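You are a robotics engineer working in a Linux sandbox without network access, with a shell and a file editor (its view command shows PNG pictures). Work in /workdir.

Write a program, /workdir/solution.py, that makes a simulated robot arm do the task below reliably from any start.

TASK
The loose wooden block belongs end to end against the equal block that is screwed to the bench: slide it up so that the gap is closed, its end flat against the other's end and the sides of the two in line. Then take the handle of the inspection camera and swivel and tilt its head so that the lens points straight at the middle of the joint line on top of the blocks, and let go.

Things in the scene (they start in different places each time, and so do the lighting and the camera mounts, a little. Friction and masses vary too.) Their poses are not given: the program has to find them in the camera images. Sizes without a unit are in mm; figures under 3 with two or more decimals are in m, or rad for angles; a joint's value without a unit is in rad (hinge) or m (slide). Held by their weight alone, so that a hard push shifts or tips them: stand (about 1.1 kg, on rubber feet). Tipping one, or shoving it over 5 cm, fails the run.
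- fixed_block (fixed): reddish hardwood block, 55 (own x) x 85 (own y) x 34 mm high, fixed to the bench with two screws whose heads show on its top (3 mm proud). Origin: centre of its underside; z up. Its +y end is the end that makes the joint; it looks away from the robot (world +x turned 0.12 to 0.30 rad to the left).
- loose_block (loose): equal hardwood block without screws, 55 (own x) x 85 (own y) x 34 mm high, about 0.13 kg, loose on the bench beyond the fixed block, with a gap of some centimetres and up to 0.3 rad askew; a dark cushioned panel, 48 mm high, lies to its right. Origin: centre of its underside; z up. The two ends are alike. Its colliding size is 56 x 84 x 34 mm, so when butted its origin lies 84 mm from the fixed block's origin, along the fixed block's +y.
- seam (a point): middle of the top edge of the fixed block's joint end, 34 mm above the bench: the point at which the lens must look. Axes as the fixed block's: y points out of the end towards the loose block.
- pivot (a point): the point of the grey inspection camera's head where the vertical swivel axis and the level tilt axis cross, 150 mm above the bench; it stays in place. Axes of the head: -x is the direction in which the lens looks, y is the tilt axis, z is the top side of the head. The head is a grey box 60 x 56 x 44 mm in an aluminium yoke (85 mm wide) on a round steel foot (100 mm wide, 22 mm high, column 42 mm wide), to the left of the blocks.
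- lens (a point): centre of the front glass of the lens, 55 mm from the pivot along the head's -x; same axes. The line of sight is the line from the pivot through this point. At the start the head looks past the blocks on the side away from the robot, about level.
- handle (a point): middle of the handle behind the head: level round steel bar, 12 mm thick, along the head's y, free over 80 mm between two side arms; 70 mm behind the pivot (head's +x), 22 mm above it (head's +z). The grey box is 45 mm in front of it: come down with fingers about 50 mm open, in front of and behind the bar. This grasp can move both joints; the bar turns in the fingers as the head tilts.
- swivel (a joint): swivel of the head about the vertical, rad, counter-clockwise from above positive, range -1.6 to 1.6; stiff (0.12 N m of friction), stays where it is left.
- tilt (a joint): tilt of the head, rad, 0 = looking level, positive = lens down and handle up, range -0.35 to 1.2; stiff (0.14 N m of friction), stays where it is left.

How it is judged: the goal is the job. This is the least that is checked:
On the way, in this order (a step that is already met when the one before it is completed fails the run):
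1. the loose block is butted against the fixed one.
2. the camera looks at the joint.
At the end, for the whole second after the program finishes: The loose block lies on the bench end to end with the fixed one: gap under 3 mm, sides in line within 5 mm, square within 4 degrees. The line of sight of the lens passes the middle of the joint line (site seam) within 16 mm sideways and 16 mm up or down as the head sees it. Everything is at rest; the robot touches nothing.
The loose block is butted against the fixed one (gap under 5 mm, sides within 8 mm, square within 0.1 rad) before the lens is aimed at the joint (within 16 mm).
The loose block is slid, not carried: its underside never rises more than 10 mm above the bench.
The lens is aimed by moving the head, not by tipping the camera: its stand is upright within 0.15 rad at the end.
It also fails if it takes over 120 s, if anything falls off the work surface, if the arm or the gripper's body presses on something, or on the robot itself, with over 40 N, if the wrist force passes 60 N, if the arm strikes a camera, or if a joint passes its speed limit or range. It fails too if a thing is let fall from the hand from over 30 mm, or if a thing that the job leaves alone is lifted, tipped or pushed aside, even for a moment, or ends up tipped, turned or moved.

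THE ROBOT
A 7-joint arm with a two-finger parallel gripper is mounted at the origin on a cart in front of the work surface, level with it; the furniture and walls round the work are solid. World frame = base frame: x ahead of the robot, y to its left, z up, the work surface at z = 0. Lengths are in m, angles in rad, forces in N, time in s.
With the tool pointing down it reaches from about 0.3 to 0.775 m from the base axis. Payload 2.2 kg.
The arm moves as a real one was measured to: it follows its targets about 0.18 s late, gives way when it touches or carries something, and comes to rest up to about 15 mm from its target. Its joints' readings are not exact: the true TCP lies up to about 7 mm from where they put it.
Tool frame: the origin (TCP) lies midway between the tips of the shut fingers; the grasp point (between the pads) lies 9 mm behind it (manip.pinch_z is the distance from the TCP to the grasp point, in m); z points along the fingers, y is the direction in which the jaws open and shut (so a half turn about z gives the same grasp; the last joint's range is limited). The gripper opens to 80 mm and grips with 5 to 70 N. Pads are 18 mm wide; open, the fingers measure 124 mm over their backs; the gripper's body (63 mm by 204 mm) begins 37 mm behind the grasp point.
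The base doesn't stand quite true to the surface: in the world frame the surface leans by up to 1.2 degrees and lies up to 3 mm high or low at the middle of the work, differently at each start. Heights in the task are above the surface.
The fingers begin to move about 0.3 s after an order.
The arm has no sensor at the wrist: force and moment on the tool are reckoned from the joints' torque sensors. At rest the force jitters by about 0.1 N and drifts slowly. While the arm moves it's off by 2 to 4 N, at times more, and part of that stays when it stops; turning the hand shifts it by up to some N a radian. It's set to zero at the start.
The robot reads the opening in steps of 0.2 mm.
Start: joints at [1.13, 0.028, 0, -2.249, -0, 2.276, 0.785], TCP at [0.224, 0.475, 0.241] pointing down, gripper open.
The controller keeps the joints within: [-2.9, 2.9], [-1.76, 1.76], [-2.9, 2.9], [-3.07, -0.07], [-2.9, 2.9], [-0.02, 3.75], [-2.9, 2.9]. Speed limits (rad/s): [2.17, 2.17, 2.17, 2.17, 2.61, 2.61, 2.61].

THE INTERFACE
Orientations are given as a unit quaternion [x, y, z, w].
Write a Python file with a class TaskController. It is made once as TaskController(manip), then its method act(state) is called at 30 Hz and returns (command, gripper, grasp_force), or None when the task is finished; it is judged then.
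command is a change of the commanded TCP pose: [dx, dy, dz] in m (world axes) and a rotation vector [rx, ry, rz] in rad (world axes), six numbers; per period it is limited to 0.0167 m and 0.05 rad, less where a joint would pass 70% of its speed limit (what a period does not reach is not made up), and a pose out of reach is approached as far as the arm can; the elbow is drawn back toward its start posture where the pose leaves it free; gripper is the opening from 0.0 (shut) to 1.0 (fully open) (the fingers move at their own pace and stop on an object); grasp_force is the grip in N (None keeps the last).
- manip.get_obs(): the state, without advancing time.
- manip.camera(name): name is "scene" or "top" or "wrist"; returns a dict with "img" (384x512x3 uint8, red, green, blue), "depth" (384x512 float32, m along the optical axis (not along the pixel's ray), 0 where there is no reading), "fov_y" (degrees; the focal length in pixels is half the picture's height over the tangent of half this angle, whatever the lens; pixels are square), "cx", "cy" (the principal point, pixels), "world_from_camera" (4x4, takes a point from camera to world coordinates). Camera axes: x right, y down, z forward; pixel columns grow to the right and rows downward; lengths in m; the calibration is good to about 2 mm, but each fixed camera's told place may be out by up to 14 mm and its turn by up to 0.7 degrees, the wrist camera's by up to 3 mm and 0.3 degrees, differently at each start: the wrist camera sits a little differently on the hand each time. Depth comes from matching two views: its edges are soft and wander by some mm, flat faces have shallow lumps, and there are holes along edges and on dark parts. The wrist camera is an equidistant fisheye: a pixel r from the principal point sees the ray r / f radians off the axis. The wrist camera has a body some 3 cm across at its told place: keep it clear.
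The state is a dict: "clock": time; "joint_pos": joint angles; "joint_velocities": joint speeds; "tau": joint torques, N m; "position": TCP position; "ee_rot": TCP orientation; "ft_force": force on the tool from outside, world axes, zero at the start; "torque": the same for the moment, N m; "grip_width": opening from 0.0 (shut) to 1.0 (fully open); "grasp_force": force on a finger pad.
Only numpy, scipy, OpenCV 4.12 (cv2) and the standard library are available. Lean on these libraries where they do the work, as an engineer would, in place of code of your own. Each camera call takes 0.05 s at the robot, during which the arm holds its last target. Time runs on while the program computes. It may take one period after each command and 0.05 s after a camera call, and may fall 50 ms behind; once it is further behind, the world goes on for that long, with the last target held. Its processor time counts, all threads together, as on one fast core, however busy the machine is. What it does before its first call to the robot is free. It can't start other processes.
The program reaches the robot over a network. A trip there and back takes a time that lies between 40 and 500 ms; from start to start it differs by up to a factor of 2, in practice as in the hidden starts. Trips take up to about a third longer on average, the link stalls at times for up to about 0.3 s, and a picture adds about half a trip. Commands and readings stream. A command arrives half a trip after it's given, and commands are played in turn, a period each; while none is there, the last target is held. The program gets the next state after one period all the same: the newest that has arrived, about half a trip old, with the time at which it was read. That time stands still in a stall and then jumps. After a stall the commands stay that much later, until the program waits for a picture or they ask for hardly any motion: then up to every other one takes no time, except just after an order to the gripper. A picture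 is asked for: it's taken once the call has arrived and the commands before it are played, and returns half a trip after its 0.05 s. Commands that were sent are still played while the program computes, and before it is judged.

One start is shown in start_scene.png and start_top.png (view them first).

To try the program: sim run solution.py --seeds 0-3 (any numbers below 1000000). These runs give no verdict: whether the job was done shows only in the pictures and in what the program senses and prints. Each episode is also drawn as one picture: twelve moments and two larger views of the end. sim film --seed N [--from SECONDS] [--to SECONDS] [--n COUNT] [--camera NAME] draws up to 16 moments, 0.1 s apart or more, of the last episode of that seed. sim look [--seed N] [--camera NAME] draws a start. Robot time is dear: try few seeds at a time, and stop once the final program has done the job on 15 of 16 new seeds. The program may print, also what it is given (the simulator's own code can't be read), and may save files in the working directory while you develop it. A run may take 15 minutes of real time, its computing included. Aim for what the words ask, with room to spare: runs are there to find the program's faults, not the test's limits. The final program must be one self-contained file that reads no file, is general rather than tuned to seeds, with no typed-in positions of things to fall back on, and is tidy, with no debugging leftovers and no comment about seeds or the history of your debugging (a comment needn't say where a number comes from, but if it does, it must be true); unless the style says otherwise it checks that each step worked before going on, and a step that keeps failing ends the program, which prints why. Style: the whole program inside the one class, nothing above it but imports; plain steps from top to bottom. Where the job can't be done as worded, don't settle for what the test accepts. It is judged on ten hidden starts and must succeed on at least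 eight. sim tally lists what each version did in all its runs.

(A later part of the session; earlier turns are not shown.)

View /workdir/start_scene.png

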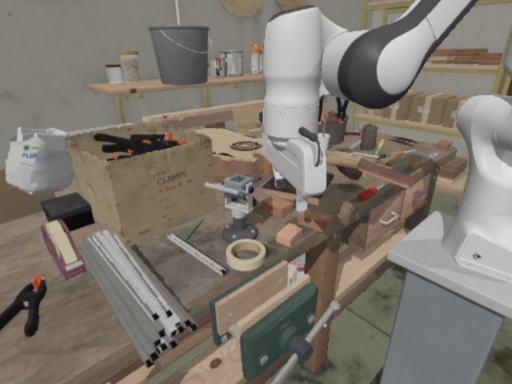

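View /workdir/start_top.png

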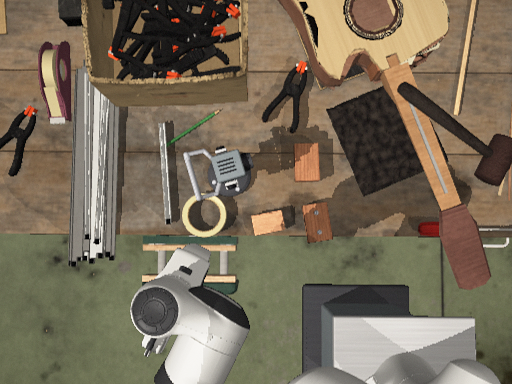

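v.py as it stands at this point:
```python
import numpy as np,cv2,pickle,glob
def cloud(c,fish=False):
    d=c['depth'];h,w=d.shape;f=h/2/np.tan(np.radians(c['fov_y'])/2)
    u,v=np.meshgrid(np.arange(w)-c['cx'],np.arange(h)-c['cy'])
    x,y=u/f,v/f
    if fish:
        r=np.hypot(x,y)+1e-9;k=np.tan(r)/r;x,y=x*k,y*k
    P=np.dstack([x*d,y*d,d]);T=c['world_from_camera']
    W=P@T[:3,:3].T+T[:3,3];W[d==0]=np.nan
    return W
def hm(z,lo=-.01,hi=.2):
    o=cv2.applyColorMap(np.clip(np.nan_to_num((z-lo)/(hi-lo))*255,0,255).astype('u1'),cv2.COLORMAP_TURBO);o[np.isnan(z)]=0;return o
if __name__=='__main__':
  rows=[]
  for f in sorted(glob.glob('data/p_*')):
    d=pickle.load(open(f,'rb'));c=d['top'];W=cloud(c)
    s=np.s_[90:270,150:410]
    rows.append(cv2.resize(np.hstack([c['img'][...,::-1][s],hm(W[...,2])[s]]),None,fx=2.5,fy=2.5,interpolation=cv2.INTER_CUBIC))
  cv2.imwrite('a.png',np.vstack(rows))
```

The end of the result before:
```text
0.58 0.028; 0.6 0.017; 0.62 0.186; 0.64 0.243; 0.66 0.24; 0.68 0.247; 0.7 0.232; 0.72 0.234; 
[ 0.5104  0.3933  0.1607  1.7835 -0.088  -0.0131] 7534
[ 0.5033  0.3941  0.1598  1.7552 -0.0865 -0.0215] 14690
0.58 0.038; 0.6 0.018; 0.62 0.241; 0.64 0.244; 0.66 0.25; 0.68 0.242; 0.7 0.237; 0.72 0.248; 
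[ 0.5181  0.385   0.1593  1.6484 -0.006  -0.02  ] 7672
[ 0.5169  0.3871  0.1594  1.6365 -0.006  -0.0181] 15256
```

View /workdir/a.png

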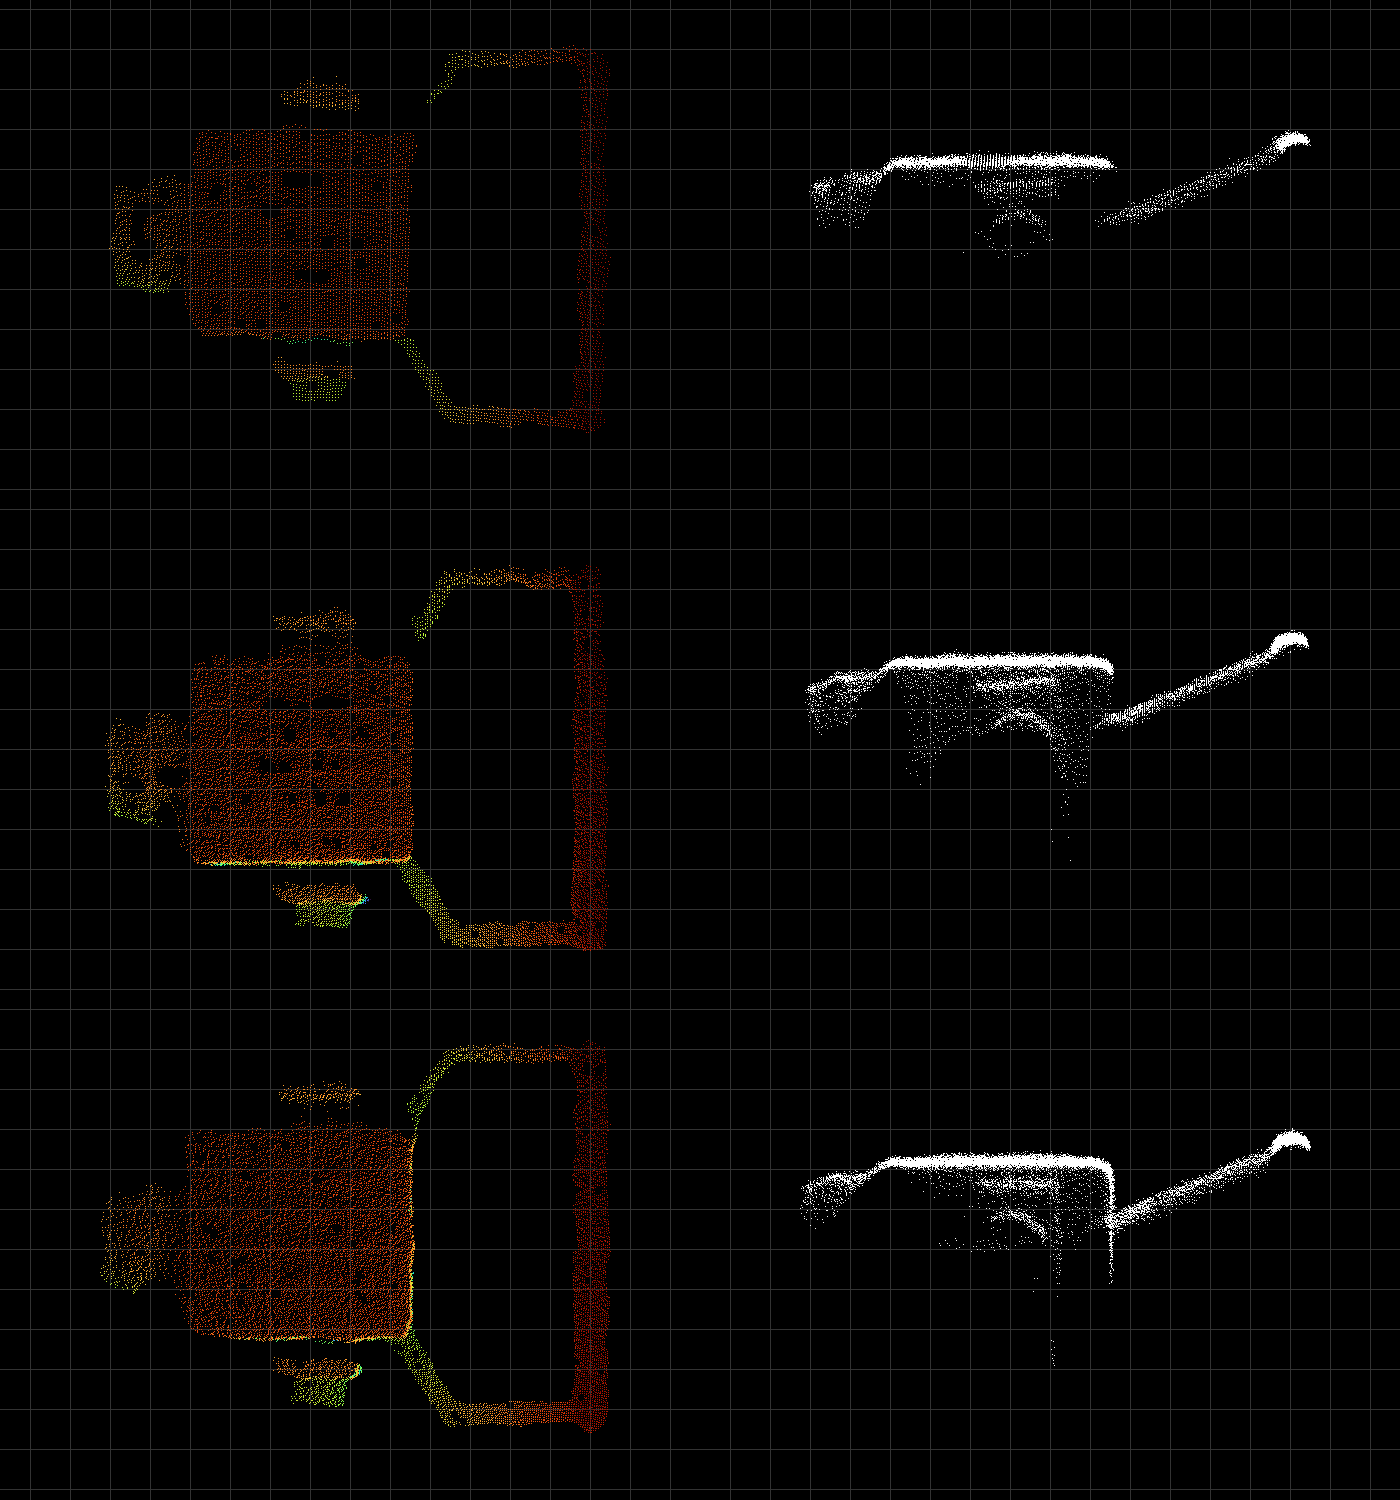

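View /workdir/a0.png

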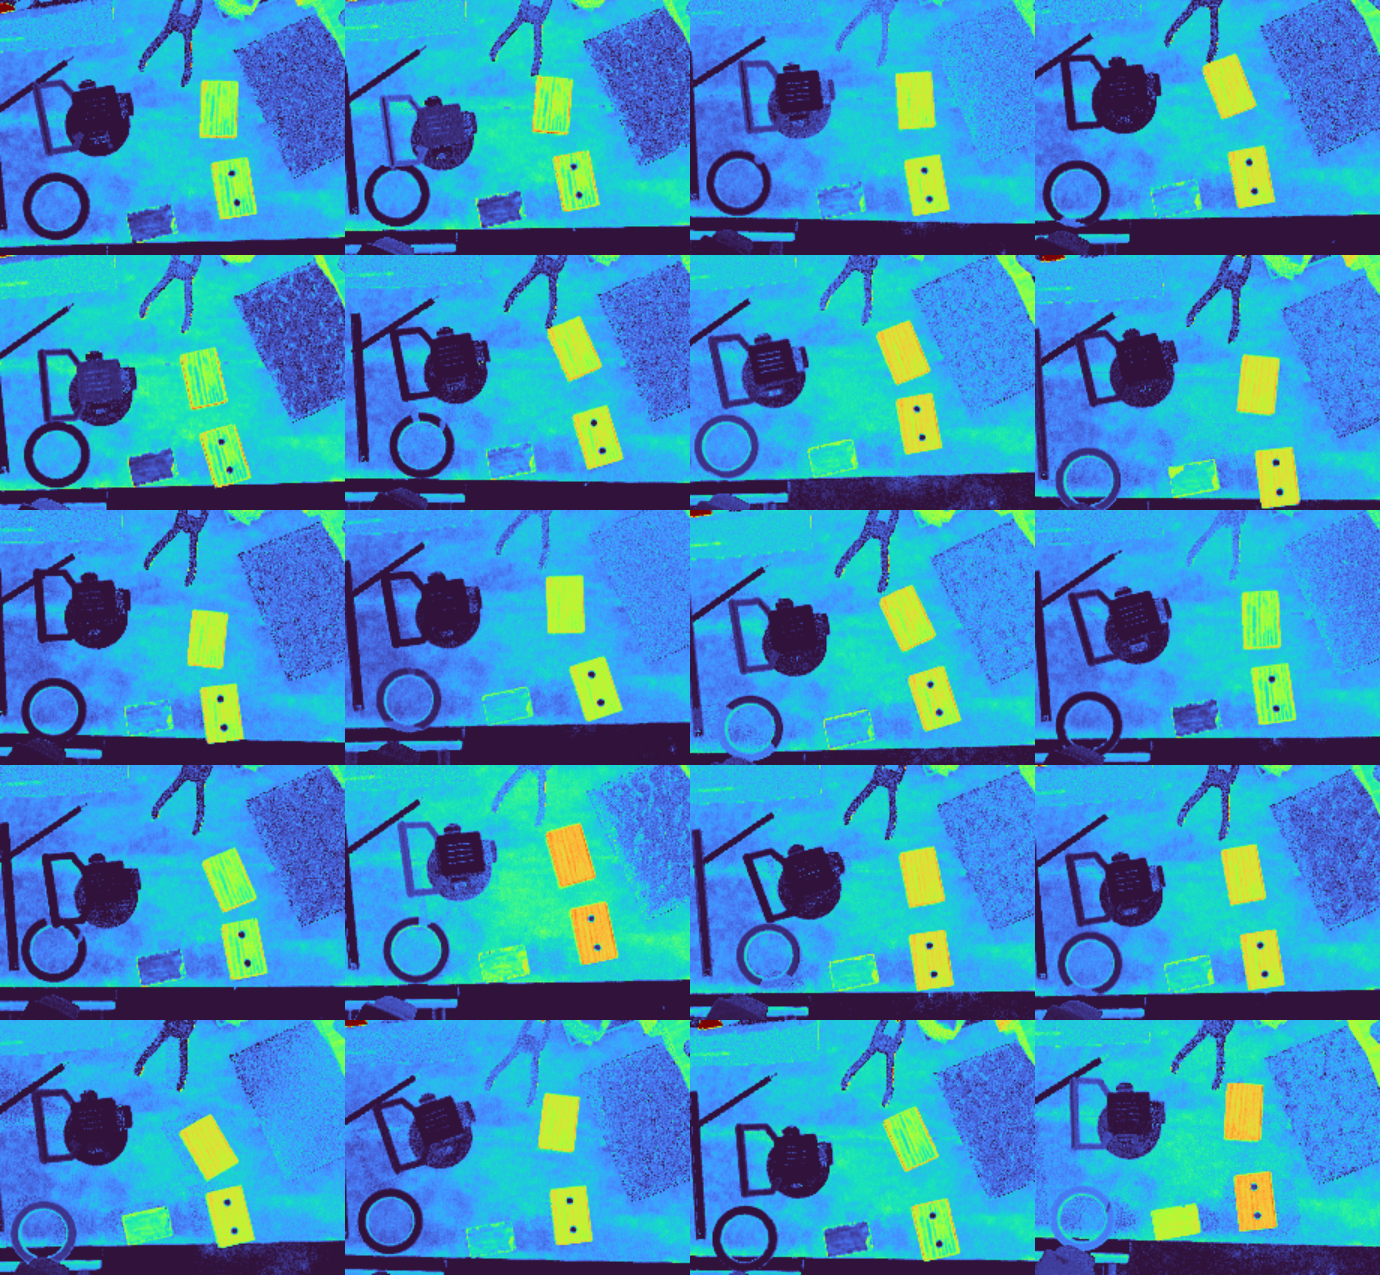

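```bash
cd /workdir; cat > solution.py <<'E'
from collections import deque

import cv2
import numpy as np
from scipy import ndimage
from scipy.optimize import least_squares
from scipy.spatial.transform import Rotation


class TaskController:
    """Butts the loose block against the fixed one, then aims the inspection camera at the joint.

    All poses are in the bench frame: the world frame leaned and raised onto the measured bench.
      hand:  [x, y, z, roll, pitch, yaw] of the TCP; roll = pitch = 0 points straight down
      block: [x, y, heading] of its centre and its long axis
      head:  [x, y, z, swivel, tilt]: the pivot, the heading of the head's +x, and the tilt
    """

    RATE = 30
    TIME_LIMIT = 120.0

    BLOCK_SIZE = np.array([0.085, 0.055])
    BLOCK_HEIGHT = 0.034
    BUTTED_DISTANCE = 0.084
    PIVOT_HEIGHT = 0.150
    HANDLE = np.array([0.070, 0.0, 0.022])
    FULL_OPENING = 0.080

    TRAVEL_HEIGHT = 0.26
    BLOCK_VIEW_HEIGHT = 0.13
    PRESS_DEPTH = 0.014
    POINT_DOWN = Rotation.from_euler("x", np.pi)
    LEVER = np.array([1, 1, 1, 0.1, 0.1, 0.1])  # makes angles comparable with lengths
    TRIM_GAIN = 1.0
    TRIM_LIMIT = np.array([0.02, 0.02, 0.02, 0.05, 0.05, 0.06])
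    TRIM_ALL = np.ones(6)
    TRIM_PLANAR = np.array([1, 1, 0, 0, 0, 1])
    TRIM_NONE = np.zeros(6)

    class StepFailed(Exception):
        """A step cannot be completed; the message says why."""

    def __init__(self, manip):
        self.manip = manip
        self.state = manip.get_obs()
        self.bench_rotation = Rotation.identity()
        self.bench_origin = np.zeros(3)
        self.camera_offset = np.zeros(3)
        self.sent_position = np.array(self.state["position"])
        self.sent_rotation = Rotation.from_quat(self.state["ee_rot"])
        self.target = np.zeros(6)
        self.target = self.hand_pose()
        self.recent_targets = deque(maxlen=self.RATE)
        self.trim = np.zeros(6)
        self.opening = self.FULL_OPENING
        self.grip_force = 40.0
        self.steps = self.job()

    def act(self, state):
        self.state = state
        try:
            command = next(self.steps, None)
        except self.StepFailed as reason:
            print(f"Stopped: {reason}")
            return None
        if command is None:
            return None
        return command, self.opening / self.FULL_OPENING, self.grip_force

    # ---------------------------------------------------------------- the job

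    def job(self):
        fixed, loose, stand = self.survey()
        # At the start the lens looks roughly at the loose block.
        head = np.array([*stand, self.PIVOT_HEIGHT, self.heading(stand - loose[:2]), 0.0])
        fixed = yield from self.butt_blocks(fixed, loose)
        seam = np.append(fixed[:2] + self.direction(fixed[2]) * self.BLOCK_SIZE[0] / 2,
                         self.BLOCK_HEIGHT)
        yield from self.aim_camera(head, seam)
        print("Done: the blocks are butted and the lens looks at the joint.")

    def butt_blocks(self, fixed, loose):
        """Slides the loose block until it is seen to be butted; returns the fixed block's pose."""
        self.opening = 0.052
        view = self.block_view(fixed, loose)
        yield from self.travel(view)
        fixed, loose = self.find_blocks(fixed, loose)
        for slides_left in (3, 2, 1, 0):
            gap, offset, skew = self.joint_error(fixed, loose)
            report = (f"gap {gap * 1e3:.1f} mm, sides {offset * 1e3:.1f} mm, "
                      f"skew {np.degrees(skew):.1f} deg")
            print(f"{self.state['clock']:.0f} s: {report}")
            if gap < 0.0015 and abs(offset) < 0.002 and abs(skew) < 0.025:
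                return fixed
            if not slides_left or self.time_left() < 55:
                raise self.StepFailed(f"the loose block is still not butted: {report}")
            loose = yield from self.slide_block(fixed, loose)
            yield from self.move(self.block_view(fixed, loose))
            yield from self.hold(0.5)
            fixed, loose = self.find_blocks(fixed, loose)

    def slide_block(self, fixed, loose):
        """Drags the block home with both fingertips pressed on its top, which needs no room
        beside it. Returns the pose in which it should now lie."""
        along = self.direction(fixed[2])
        home = np.append(fixed[:2] + along * self.BUTTED_DISTANCE, fixed[2])
        gap, _, _ = self.joint_error(fixed, loose)
        lined_up = home + np.append(along * np.clip(gap / 3, 0.005, 0.012), 0)
        pushed_home = home - np.append(along * 0.010, 0)
        grip_angle = max(self.block_yaw(block) - block[2] for block in (loose, home))

        def hand_over(block, height):
            return np.array([*block[:2], self.BLOCK_HEIGHT + height, 0, 0, block[2] + grip_angle])

        def line_up(s):
            # The sideways part starts late, so that the block first clears what lies behind it.
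            shift = lined_up - loose
            forward = np.append(along * (shift[:2] @ along), 0)
            block = loose + forward * s + (shift - forward) * self.ease(s)
            return hand_over(block, -self.PRESS_DEPTH)

        yield from self.move(hand_over(loose, 0.012))
        yield from self.settle()
        yield from self.move(hand_over(loose, -self.PRESS_DEPTH), 0.03, self.TRIM_NONE)
        yield from self.hold(0.6)
        if abs(self.hand_pose()[2] - self.BLOCK_HEIGHT) > 0.008:
            yield from self.move(hand_over(loose, 0.05))
            raise self.StepFailed("the fingertips did not come to rest on the loose block")
        yield from self.follow(line_up, 1 + np.linalg.norm((lined_up - loose)[:2]) / 0.025,
                               self.TRIM_PLANAR)
        yield from self.settle(self.TRIM_PLANAR)
        yield from self.move(hand_over(pushed_home, -self.PRESS_DEPTH), 0.015, self.TRIM_NONE)
        yield from self.hold(0.5)
        yield from self.move(hand_over(home - np.append(along * 0.003, 0), 0.02), 0.04)
        return home

    def aim_camera(self, head, seam):
        """Turns the head by its handle until the lens is seen to look at the seam."""
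        self.opening = 0.050
        yield from self.travel(self.head_view(head))
        head = self.find_head(head)
        for turns_left in (3, 2, 1, 0):
            sideways, upward = self.aim_error(head, seam)
            report = f"aim off by {sideways * 1e3:.1f} mm sideways, {upward * 1e3:.1f} mm upward"
            print(f"{self.state['clock']:.0f} s: {report}")
            if max(abs(sideways), abs(upward)) < 0.006:
                return
            if not turns_left or self.time_left() < 20:
                raise self.StepFailed(f"the lens still misses the joint: {report}")
            head = yield from self.turn_head(head, seam)
            yield from self.move(self.head_view(head))
            yield from self.hold(0.5)
            head = self.find_head(head)

    def turn_head(self, head, seam):
        """Grips the handle, leads it round the pivot and lets go. The hand leans with the head,
        so the bar does not roll in the fingers. Returns the pose the head should now have."""
        back = head[:3] - seam
        aimed = np.array([*head[:3], self.heading(back), np.arctan2(back[2], np.hypot(*back[:2]))])
        self.grip_force = 10.0
        yield from self.move(self.hand_at_handle(head, 0.035))
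        yield from self.move(self.hand_at_handle(head), 0.04, self.TRIM_ALL)
        yield from self.settle()
        self.opening = 0.0
        yield from self.hold(1.5)
        gripped = abs(self.state["grip_width"] * self.FULL_OPENING - 0.012) < 0.004
        if gripped:
            turn = aimed - head
            yield from self.follow(lambda s: self.hand_at_handle(head + turn * s),
                                   1 + np.linalg.norm(turn) / 0.15, self.TRIM_ALL)
            yield from self.settle()
            head = aimed
        else:
            print("The fingers missed the handle.")
        self.opening = 0.050
        yield from self.hold(1.3)
        if self.state["grip_width"] * self.FULL_OPENING < 0.025:
            yield from self.hold(1.0)
        yield from self.move(self.hand_at_handle(head, 0.035), 0.05)
        return head

    # --------------------------------------------------------------- geometry

    @staticmethod
    def direction(angle):
        return np.array([np.cos(angle), np.sin(angle)])

    @staticmethod
    def heading(vector):
        return np.arctan2(vector[1], vector[0])

    @staticmethod
    def ease(s):
        return (1 - np.cos(np.pi * s)) / 2

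    @staticmethod
    def head_rotation(head):
        return Rotation.from_euler("ZY", [head[3], -head[4]])

    def in_block(self, block, points):
        """Points of the bench plane as (along, across) the block, from its centre."""
        axes = np.array([self.direction(block[2]), self.direction(block[2] + np.pi / 2)])
        return (points - block[:2]) @ axes.T

    def joint_error(self, fixed, loose):
        """Gap, sideways offset and skew of the loose block against the fixed one."""
        along, across = self.in_block(fixed, loose[:2])
        return along - self.BUTTED_DISTANCE, across, loose[2] - fixed[2]

    def aim_error(self, head, seam):
        """How far the seam lies beside and above the line of sight."""
        return self.head_rotation(head).inv().apply(seam - head[:3])[1:]

    def block_yaw(self, block):
        """Yaw that sets the jaws along the block, as far as the last joint allows, with the
        wrist camera on the side away from the stand."""
        return max(block[2] - np.pi / 2, self.heading(block) - 1.9)

    def block_view(self, fixed, loose):
        middle = (fixed + loose) / 2
        return np.array([*middle[:2], self.BLOCK_VIEW_HEIGHT, 0, 0, self.block_yaw(middle)])

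    def head_view(self, head):
        middle = head[:2] + self.direction(head[3]) * self.HANDLE[0] / 2
        return np.array([*middle, self.TRAVEL_HEIGHT, 0, 0, head[3] + np.pi / 2])

    def hand_at_handle(self, head, above=0.0):
        """Hand pose with the bar between the pads and the wrist camera on the robot's side."""
        tcp = self.head_rotation(head).apply(self.HANDLE + [0, 0, above - self.manip.pinch_z])
        return np.array([*(head[:3] + tcp), -head[4], 0, head[3] + np.pi / 2])

    # ----------------------------------------------------------------- motion

    def time_left(self):
        return self.TIME_LIMIT - self.state["clock"]

    def hand_pose(self):
        to_bench = self.bench_rotation.inv()
        rotation = to_bench * Rotation.from_quat(self.state["ee_rot"]) * self.POINT_DOWN
        angles = rotation.as_euler("xyz")
        angles[2] += 2 * np.pi * np.round((self.target[5] - angles[2]) / (2 * np.pi))
        return np.append(to_bench.apply(self.state["position"] - self.bench_origin), angles)

    def command(self, target, trimmed):
        """One period's command. Joint friction stops the arm short, so the error on the axes
        marked in `trimmed` is integrated into a trim. The error is taken to the nearest recent
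        target, which keeps the lag of the arm and the link out of it."""
        self.target = target
        self.recent_targets.append(target)
        errors = (np.array(self.recent_targets) - self.hand_pose()) * trimmed
        error = errors[np.argmin(np.linalg.norm(errors * self.LEVER, axis=1))]
        self.trim = np.clip(self.trim + error * self.TRIM_GAIN / self.RATE,
                            -self.TRIM_LIMIT, self.TRIM_LIMIT)
        pose = target + self.trim
        position = self.bench_origin + self.bench_rotation.apply(pose[:3])
        rotation = self.bench_rotation * Rotation.from_euler("xyz", pose[3:]) * self.POINT_DOWN
        shift = position - self.sent_position
        turn = (rotation * self.sent_rotation.inv()).as_rotvec()
        shift /= max(1, np.linalg.norm(shift) / 0.012)
        turn /= max(1, np.linalg.norm(turn) / 0.048)
        self.sent_position = self.sent_position + shift
        self.sent_rotation = Rotation.from_rotvec(turn) * self.sent_rotation
        return np.append(shift, turn)

    def follow(self, path, seconds, trimmed):
        """Leads the hand along path(s), s from 0 to 1, starting and ending gently."""
        count = int(np.ceil(seconds * self.RATE))
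        for period in range(1, count + 1):
            yield self.command(path(self.ease(period / count)), trimmed)

    def move(self, goal, speed=0.12, trimmed=TRIM_NONE):
        start, change = self.target, goal - self.target
        seconds = max(np.linalg.norm(change[:3]) / speed, np.linalg.norm(change[3:]) / 0.9, 0.4)
        yield from self.follow(lambda s: start + change * s, seconds, trimmed)

    def travel(self, goal):
        """Goes to a viewing pose by way of a height that clears the inspection camera."""
        for pose in (self.target, goal):
            yield from self.move(np.array([*pose[:2], self.TRAVEL_HEIGHT, *pose[3:]]), 0.15)
        yield from self.move(goal, 0.15)
        yield from self.hold(0.5)

    def hold(self, seconds):
        for _ in range(round(seconds * self.RATE)):
            yield self.command(self.target, self.TRIM_NONE)

    def settle(self, trimmed=TRIM_ALL):
        """Trims the arm onto its target, for a few seconds at most."""
        for _ in range(3 * self.RATE):
            yield self.command(self.target, trimmed)
            if np.abs((self.target - self.hand_pose()) * self.LEVER * trimmed).max() < 0.0008:
                return

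    # ------------------------------------------------------------- perception

    def picture(self, name):
        """Takes a picture and measures the bench in it. Returns, for each pixel, its point in
        the bench frame (NaN without a reading) and its redness."""
        view = self.manip.camera(name)
        depth = np.where(view["depth"] > 0, view["depth"], np.nan)
        rows, columns = np.indices(depth.shape)
        focal = depth.shape[0] / 2 / np.tan(np.radians(view["fov_y"]) / 2)
        x, y = (columns - view["cx"]) / focal, (rows - view["cy"]) / focal
        if name == "wrist":
            angle = np.hypot(x, y) + 1e-9
            x, y = x * np.tan(angle) / angle, y * np.tan(angle) / angle
        camera = np.asarray(view["world_from_camera"])
        points = np.dstack([x * depth, y * depth, depth]) @ camera[:3, :3].T + camera[:3, 3]
        self.measure_bench(points[::4, ::4].reshape(-1, 3))
        points = (points - self.bench_origin) @ self.bench_rotation.as_matrix()
        colour = cv2.blur(view["img"].astype(np.float32), (3, 3))
        return points, (colour[..., 0] - colour[..., 1]) / (colour.sum(axis=2) + 30)

    def measure_bench(self, points):
        points = points[np.abs(points[:, 2]) < 0.035]
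        if len(points) < 500:
            raise self.StepFailed("the bench is not in the picture")
        terms = np.column_stack([points[:, :2], np.ones(len(points))])
        plane = np.array([0, 0, np.median(points[:, 2])])
        for band in (0.012, 0.008, 0.005, 0.003, 0.002):
            near = np.abs(terms @ plane - points[:, 2]) < band
            plane = np.linalg.lstsq(terms[near], points[near, 2], rcond=None)[0]
        self.bench_rotation = Rotation.from_rotvec([plane[1], -plane[0], 0])
        self.bench_origin = np.array([0, 0, plane[2]])

    @staticmethod
    def patches(mask, points):
        """Centre, and long and short side, of each connected patch of the mask."""
        labels, _ = ndimage.label(ndimage.binary_opening(mask))
        for number, window in enumerate(ndimage.find_objects(labels), 1):
            inside = points[window][labels[window] == number][:, :2].astype(np.float32)
            centre, sides, _ = cv2.minAreaRect(inside)
            yield np.array(centre), np.sort(sides)[::-1]

    def survey(self):
        """Rough places of the two blocks and of the camera's head, from the top camera."""
        points, redness = self.picture("top")
        height = points[..., 2]
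        block_high = np.abs(height - self.BLOCK_HEIGHT) < 0.018
        blocks = [(centre, np.abs(sides - self.BLOCK_SIZE).sum())
                  for level in np.arange(0.09, 0.18, 0.015)
                  for centre, sides in self.patches(block_high & (redness > level), points)
                  if np.abs(sides - self.BLOCK_SIZE).max() < 0.018]
        pairs = [(near_misfit + far_misfit, near, far)
                 for near, near_misfit in blocks for far, far_misfit in blocks
                 if 0.08 < np.linalg.norm(far - near) < 0.22
                 and abs(self.heading(far - near) - 0.2) < 0.45]
        if not pairs:
            raise self.StepFailed("the top camera does not show the two blocks")
        _, fixed, loose = min(pairs, key=lambda pair: pair[0])
        heads = [centre for centre, sides
                 in self.patches(np.abs(height - self.PIVOT_HEIGHT - 0.02) < 0.025, points)
                 if sides[1] > 0.045 and sides[0] < 0.16 and centre[1] > loose[1]]
        if not heads:
            raise self.StepFailed("the top camera does not show the inspection camera")
        stand = min(heads, key=lambda centre: np.linalg.norm(centre - loose))
        line = self.heading(loose - fixed)
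        return np.append(fixed, line), np.append(loose, line), stand

    def find_blocks(self, fixed, loose):
        """Fits two rectangles, apart or touching, to the outline of the blocks' tops."""
        points, redness = self.picture("wrist")
        near = np.zeros(redness.shape, bool)
        for block in (fixed, loose):
            near |= np.linalg.norm(points[..., :2] - block[:2], axis=2) < 0.09
        tops = near & (np.abs(points[..., 2] - self.BLOCK_HEIGHT) < 0.003) & (redness > 0.06)
        solid = ndimage.binary_opening(ndimage.binary_fill_holes(tops), iterations=3)
        labels, _ = ndimage.label(solid)
        regions = []
        for block in (fixed, loose):
            middle = solid & (np.linalg.norm(points[..., :2] - block[:2], axis=2) < 0.025)
            if not middle.any():
                raise self.StepFailed("the wrist camera does not show both blocks")
            regions.append(labels == np.bincount(labels[middle]).argmax())
        both = regions[0] | regions[1]
        outline = points[both & ~ndimage.binary_erosion(both) & tops][:, :2]
        if not (regions[0] & regions[1]).any():
            fixed, loose = (np.append(points[region & tops][:, :2].mean(axis=0), block[2])
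                            for region, block in zip(regions, (fixed, loose)))

        def misfit(guess):
            # The last unknown is the margin by which soft edges grow or shrink the outline.
            distances = [(np.abs(self.in_block(block, outline)) - self.BLOCK_SIZE / 2).max(axis=1)
                         for block in (guess[:3], guess[3:6])]
            return np.minimum(*distances) - guess[6]

        fit = self.robust_fit(misfit, np.r_[fixed, loose, 0], [1, 1, 20, 1, 1, 20, 1])
        if np.mean(np.abs(misfit(fit)) < 0.002) < 0.7 or abs(fit[6]) > 0.003:
            raise self.StepFailed("what the wrist camera shows does not fit the two blocks")
        return fit[:3], fit[3:6]

    def find_head(self, head):
        """Fits the head's box and handle to the points that the wrist camera sees there."""
        points, _ = self.picture("wrist")
        height = np.nan_to_num(points[..., 2])
        smooth = ndimage.morphological_gradient(height, size=3) < 0.008
        near = np.linalg.norm(points[..., :2] - head[:2], axis=2) < 0.12
        cloud = points[smooth & near & (np.abs(height - self.PIVOT_HEIGHT - 0.03) < 0.05)]
        if len(cloud) < 2000:
            raise self.StepFailed("the wrist camera does not show the inspection camera's head")
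        cloud = cloud[::len(cloud) // 1500]

        def misfit(guess):
            local = self.head_rotation(guess).inv().apply(cloud - guess[:3])
            local[:, 1] = np.abs(local[:, 1])
            beyond = np.abs(local - [-0.005, 0, 0]) - [0.027, 0.025, 0.019]
            box = (np.linalg.norm(np.maximum(beyond, 0), axis=1)
                   + np.minimum(beyond.max(axis=1), 0) - 0.003)
            bar_end = self.HANDLE + [0, 0.045, 0]
            bar = self.segment_distance(local, self.HANDLE, bar_end) - 0.006
            arm = self.segment_distance(local, bar_end, np.array([0.035, 0.045, 0.007])) - 0.004
            return np.minimum.reduce([box, bar, arm])

        fits = [self.robust_fit(misfit, head + [0, 0, 0, swivel, 0], [1, 1, 1, 15, 15])
                for swivel in (-0.3, 0, 0.3)]
        fit = max(fits, key=lambda guess: np.mean(np.abs(misfit(guess)) < 0.0015))
        if np.mean(np.abs(misfit(fit)) < 0.0015) < 0.65 or abs(fit[2] - self.PIVOT_HEIGHT) > 0.006:
            raise self.StepFailed("what the wrist camera shows does not fit the upright camera")
        return fit

    @staticmethod
    def segment_distance(points, start, end):
        axis = end - start
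        share = np.clip((points - start) @ axis / (axis @ axis), 0, 1)
        return np.linalg.norm(points - start - np.outer(share, axis), axis=1)

    @staticmethod
    def robust_fit(misfit, guess, scales):
        for loss, width in (("soft_l1", 0.003), ("cauchy", 0.001)):
            guess = least_squares(misfit, guess, loss=loss, f_scale=width, x_scale=scales,
                                  max_nfev=30, ftol=1e-4).x
        return guess
E
cat > hook.py <<'E'

import pickle, time
_Base=TaskController
class _M:
    def __init__(s,m,o): s.m=m;s.o=o;s.pinch_z=m.pinch_z
    def get_obs(s): return s.m.get_obs()
    def camera(s,n):
        c=s.m.camera(n);c['st']=s.m.get_obs();c['name']=n;s.o.pics.append(c);return c
class TaskController(_Base):
    def __init__(s,m):
        s.pics=[];s.log=[];s.calls=[];s.raw=m
        super().__init__(_M(m,s))
    def find_blocks(s,*a):
        s.calls.append(('b',len(s.pics),a));r=super().find_blocks(*a);print('   blocks',np.round(r,4).tolist());return r
    def find_head(s,*a):
        s.calls.append(('h',len(s.pics),a));r=super().find_head(*a);print('   head',r.round(4));return r
    def act(s,st):
        r=super().act(st)
        s.log.append(np.r_[st['clock'],s.target,s.hand_pose(),s.trim,st['ft_force'],st['torque'],st['grip_width'],s.opening,st['joint_pos']])
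        if r is None:
            s.manip.camera('top');s.manip.camera('scene')
            n='data/r_%d.pkl'%(time.time()*1000);print(n)
            pickle.dump((np.array(s.log),s.pics,s.calls),open(n,'wb'))
        return r
E
cat > off.py <<'E'
import pickle,glob,numpy as np,time
from solution import TaskController as T
np.set_printoptions(precision=4,suppress=True,linewidth=150)
class M:
    pinch_z=.0088
    def get_obs(s): return s.st
    def camera(s,n): return s.c
if __name__=='__main__':
  m=M()
  for f in sorted(glob.glob('data/p_*')):
    d=pickle.load(open(f,'rb'));m.st=d['st'];m.c=d['top'];print(T(m).survey())
  for f in sorted(glob.glob('data/q_*')):
    log,p=pickle.load(open(f,'rb'));m.st=log[0][0];m.c=p[0];t=T(m);a,b,s=t.survey();print(a,b,s)
    for i in (4,5): m.c=p[i];t0=time.time();print(t.find_blocks(a,b),time.time()-t0)
    for i in (2,3): m.c=p[i];t0=time.time();print(t.find_head(np.r_[s,.15,t.heading(s-b[:2]),0]),time.time()-t0)
E
python3 off.py
```

```text
(array([0.3608, 0.1651, 0.3336]), array([0.4773, 0.2055, 0.3336]), array([0.5025, 0.3602]))
(array([0.3836, 0.1829, 0.1637]), array([0.5148, 0.2046, 0.1637]), array([0.4947, 0.389 ]))
(array([0.3744, 0.2168, 0.3511]), array([0.49  , 0.2591, 0.3511]), array([0.4882, 0.3917]))
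(array([0.3966, 0.1794, 0.0962]), array([0.538 , 0.1931, 0.0962]), array([0.5066, 0.3913]))
[0.3966 0.1794 0.0962] [0.538  0.1931 0.0962] [0.5066 0.3913]
(array([0.404 , 0.175 , 0.1206]), array([0.5418, 0.1898, 0.2467])) 0.3904447555541992
(array([0.4002, 0.1776, 0.126 ]), array([0.5384, 0.1933, 0.2609])) 0.1567399501800537
[ 0.5074  0.3946  0.149   1.7493 -0.0946] 0.3232889175415039
[ 0.5064  0.3962  0.1489  1.7503 -0.0929] 0.458096981048584
[0.3935 0.1824 0.1303] [0.529  0.2001 0.1303] [0.501  0.3703]
(array([0.4045, 0.1858, 0.1335]), array([ 0.5425,  0.2055, -0.0313])) 0.25046348571777344
(array([0.4024, 0.1883, 0.1368]), array([ 0.5396,  0.2087, -0.0237])) 0.14916753768920898
[0.516  0.3826 0.1505 1.6157 0.0138] 0.40550827980041504
[0.5152 0.3845 0.1505 1.6245 0.0125] 0.3174605369567871
```

```bash
cd /workdir; cat solution.py hook.py > dev.py; sim run dev.py --seeds 0-0
cat > plot.py <<'E'
import pickle,glob,sys,numpy as np,cv2
f=sys.argv[1] if len(sys.argv)>1 and sys.argv[1]!='-' else sorted(glob.glob('data/r_*'))[-1]
L,p,calls=pickle.load(open(f,'rb'))
if len(sys.argv)>2: L=L[(L[:,0]>float(sys.argv[2]))&(L[:,0]<float(sys.argv[3]))]
t=L[:,0];rows=[]
def pl(Y,lo,hi,name,st):
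    im=np.full((190,1400,3),255,'u1');X=(t-t[0])/(t[-1]-t[0])*1399
    for k in range(int(t[0])+1,int(t[-1])+1):
        x=int((k-t[0])/(t[-1]-t[0])*1399);cv2.line(im,(x,0),(x,190),(230,)*3)
        if k%2==0:cv2.putText(im,str(k),(x,185),0,.35,(0,0,0))
    for k in np.arange(np.ceil(lo/st)*st,hi,st):
        y=int((hi-k)/(hi-lo)*189);cv2.line(im,(0,y),(1400,y),(210,)*3 if abs(k)>1e-9 else (100,)*3);cv2.putText(im,'%g'%k,(0,y),0,.35,(0,0,0))
    for y,c in zip(Y.T,[(0,0,255),(0,160,0),(255,0,0),(0,0,0)]):
        cv2.polylines(im,[np.c_[X,np.clip((hi-y)/(hi-lo),0,1)*189].astype('i4')],0,c)
    cv2.putText(im,name,(40,14),0,.5,(0,0,0));rows.append(im)
E=L[:,7:13]-L[:,1:7]
pl(np.c_[L[:,9]*1e3,L[:,3]*1e3,L[:,25]*80],0,280,'z, zref, grip',50)
pl(E[:,:3]*1e3,-16,16,'pos err',4);pl(E[:,3:]*1e3,-60,60,'rot err',20)
pl(L[:,13:16]*1e3,-20,20,'trim',5);pl(L[:,16:19]*1e3,-60,60,'trim rot',20);pl(L[:,19:22],-25,30,'F',5);pl(L[:,22:25],-2,2,'T',.5)
cv2.imwrite('a.png',np.vstack(rows))
E
python3 plot.py; ls -t pics | head -1
```

View /workdir/a.png

```text
seed 0: ran (50.33 s, 0.32 s of it while the program computed)
  peaks (forces smoothed over 0.04 s; joint_speed as a share of its limit): {'wrist_N': 14.12, 'joint_speed': 0.63}
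  printed:
       blocks [[0.4005, 0.1765, 0.1226], [0.5386, 0.192, 0.2676]]
    5 s: gap 54.9 mm, sides -1.6 mm, skew 8.3 deg
       blocks [[0.3995, 0.1775, 0.1288], [0.4813, 0.1868, 0.1277]]
    20 s: gap -1.7 mm, sides -1.3 mm, skew -0.1 deg
       head [ 0.5101  0.3944  0.149   1.7737 -0.0964]
    27 s: aim off by 109.7 mm sideways, -133.1 mm upward
       head [0.5074 0.3967 0.1484 1.2742 0.4965]
    47 s: aim off by 0.3 mm sideways, 5.9 mm upward
    Done: the blocks are butted and the lens looks at the joint.
    data/r_1799219093912.pkl
seed 0 drawn, picture: /workdir/pics/film_7_0.png
1 run
film_7_0.png
```

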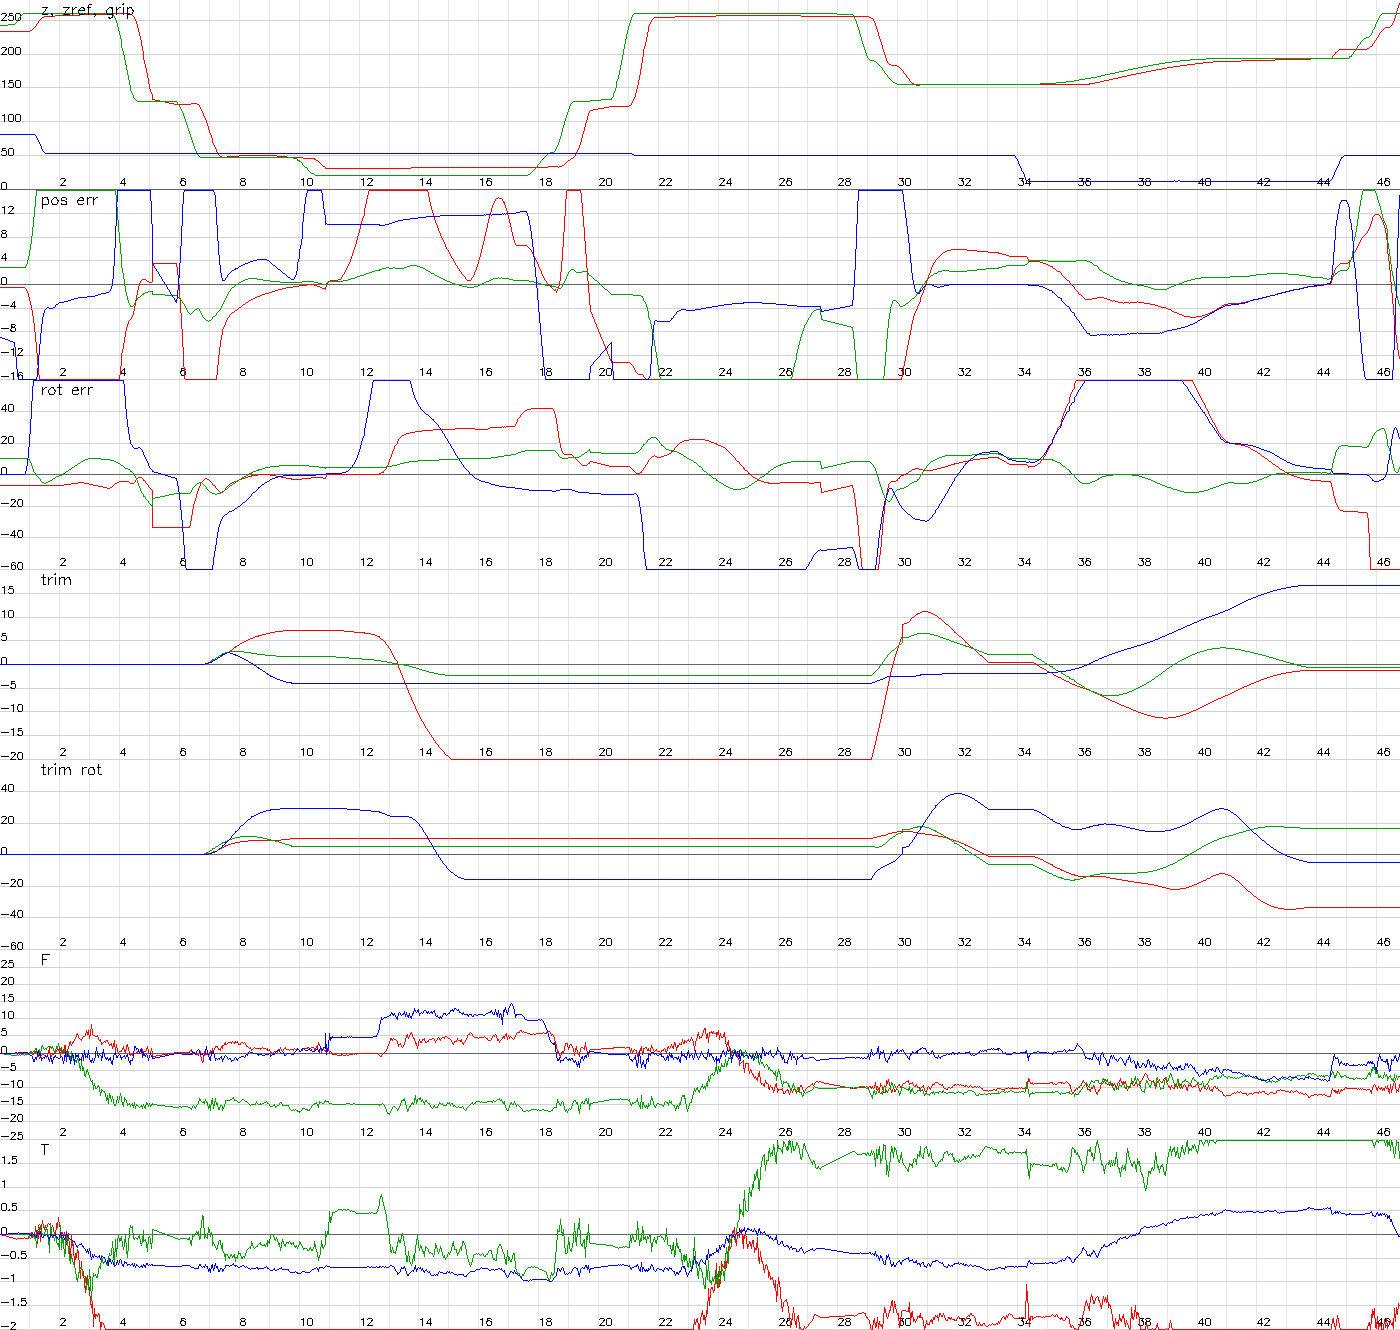

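View /workdir/pics/film_7_0.png

```bash
cd /workdir; cat > pv.py <<'E'
from v import *
import sys
f=sys.argv[1] if len(sys.argv)>1 else sorted(glob.glob('data/r_*'))[-1]
L,p,calls=pickle.load(open(f,'rb'))
cv2.imwrite('a0.png',np.vstack([np.hstack([p[i]['img'][...,::-1],hm(cloud(p[i],True)[...,2],*((-.01,.22) if k=='h' else (-.01,.06)))]) for k,i,a in calls]))
E
python3 pv.py
```

View /workdir/a0.png

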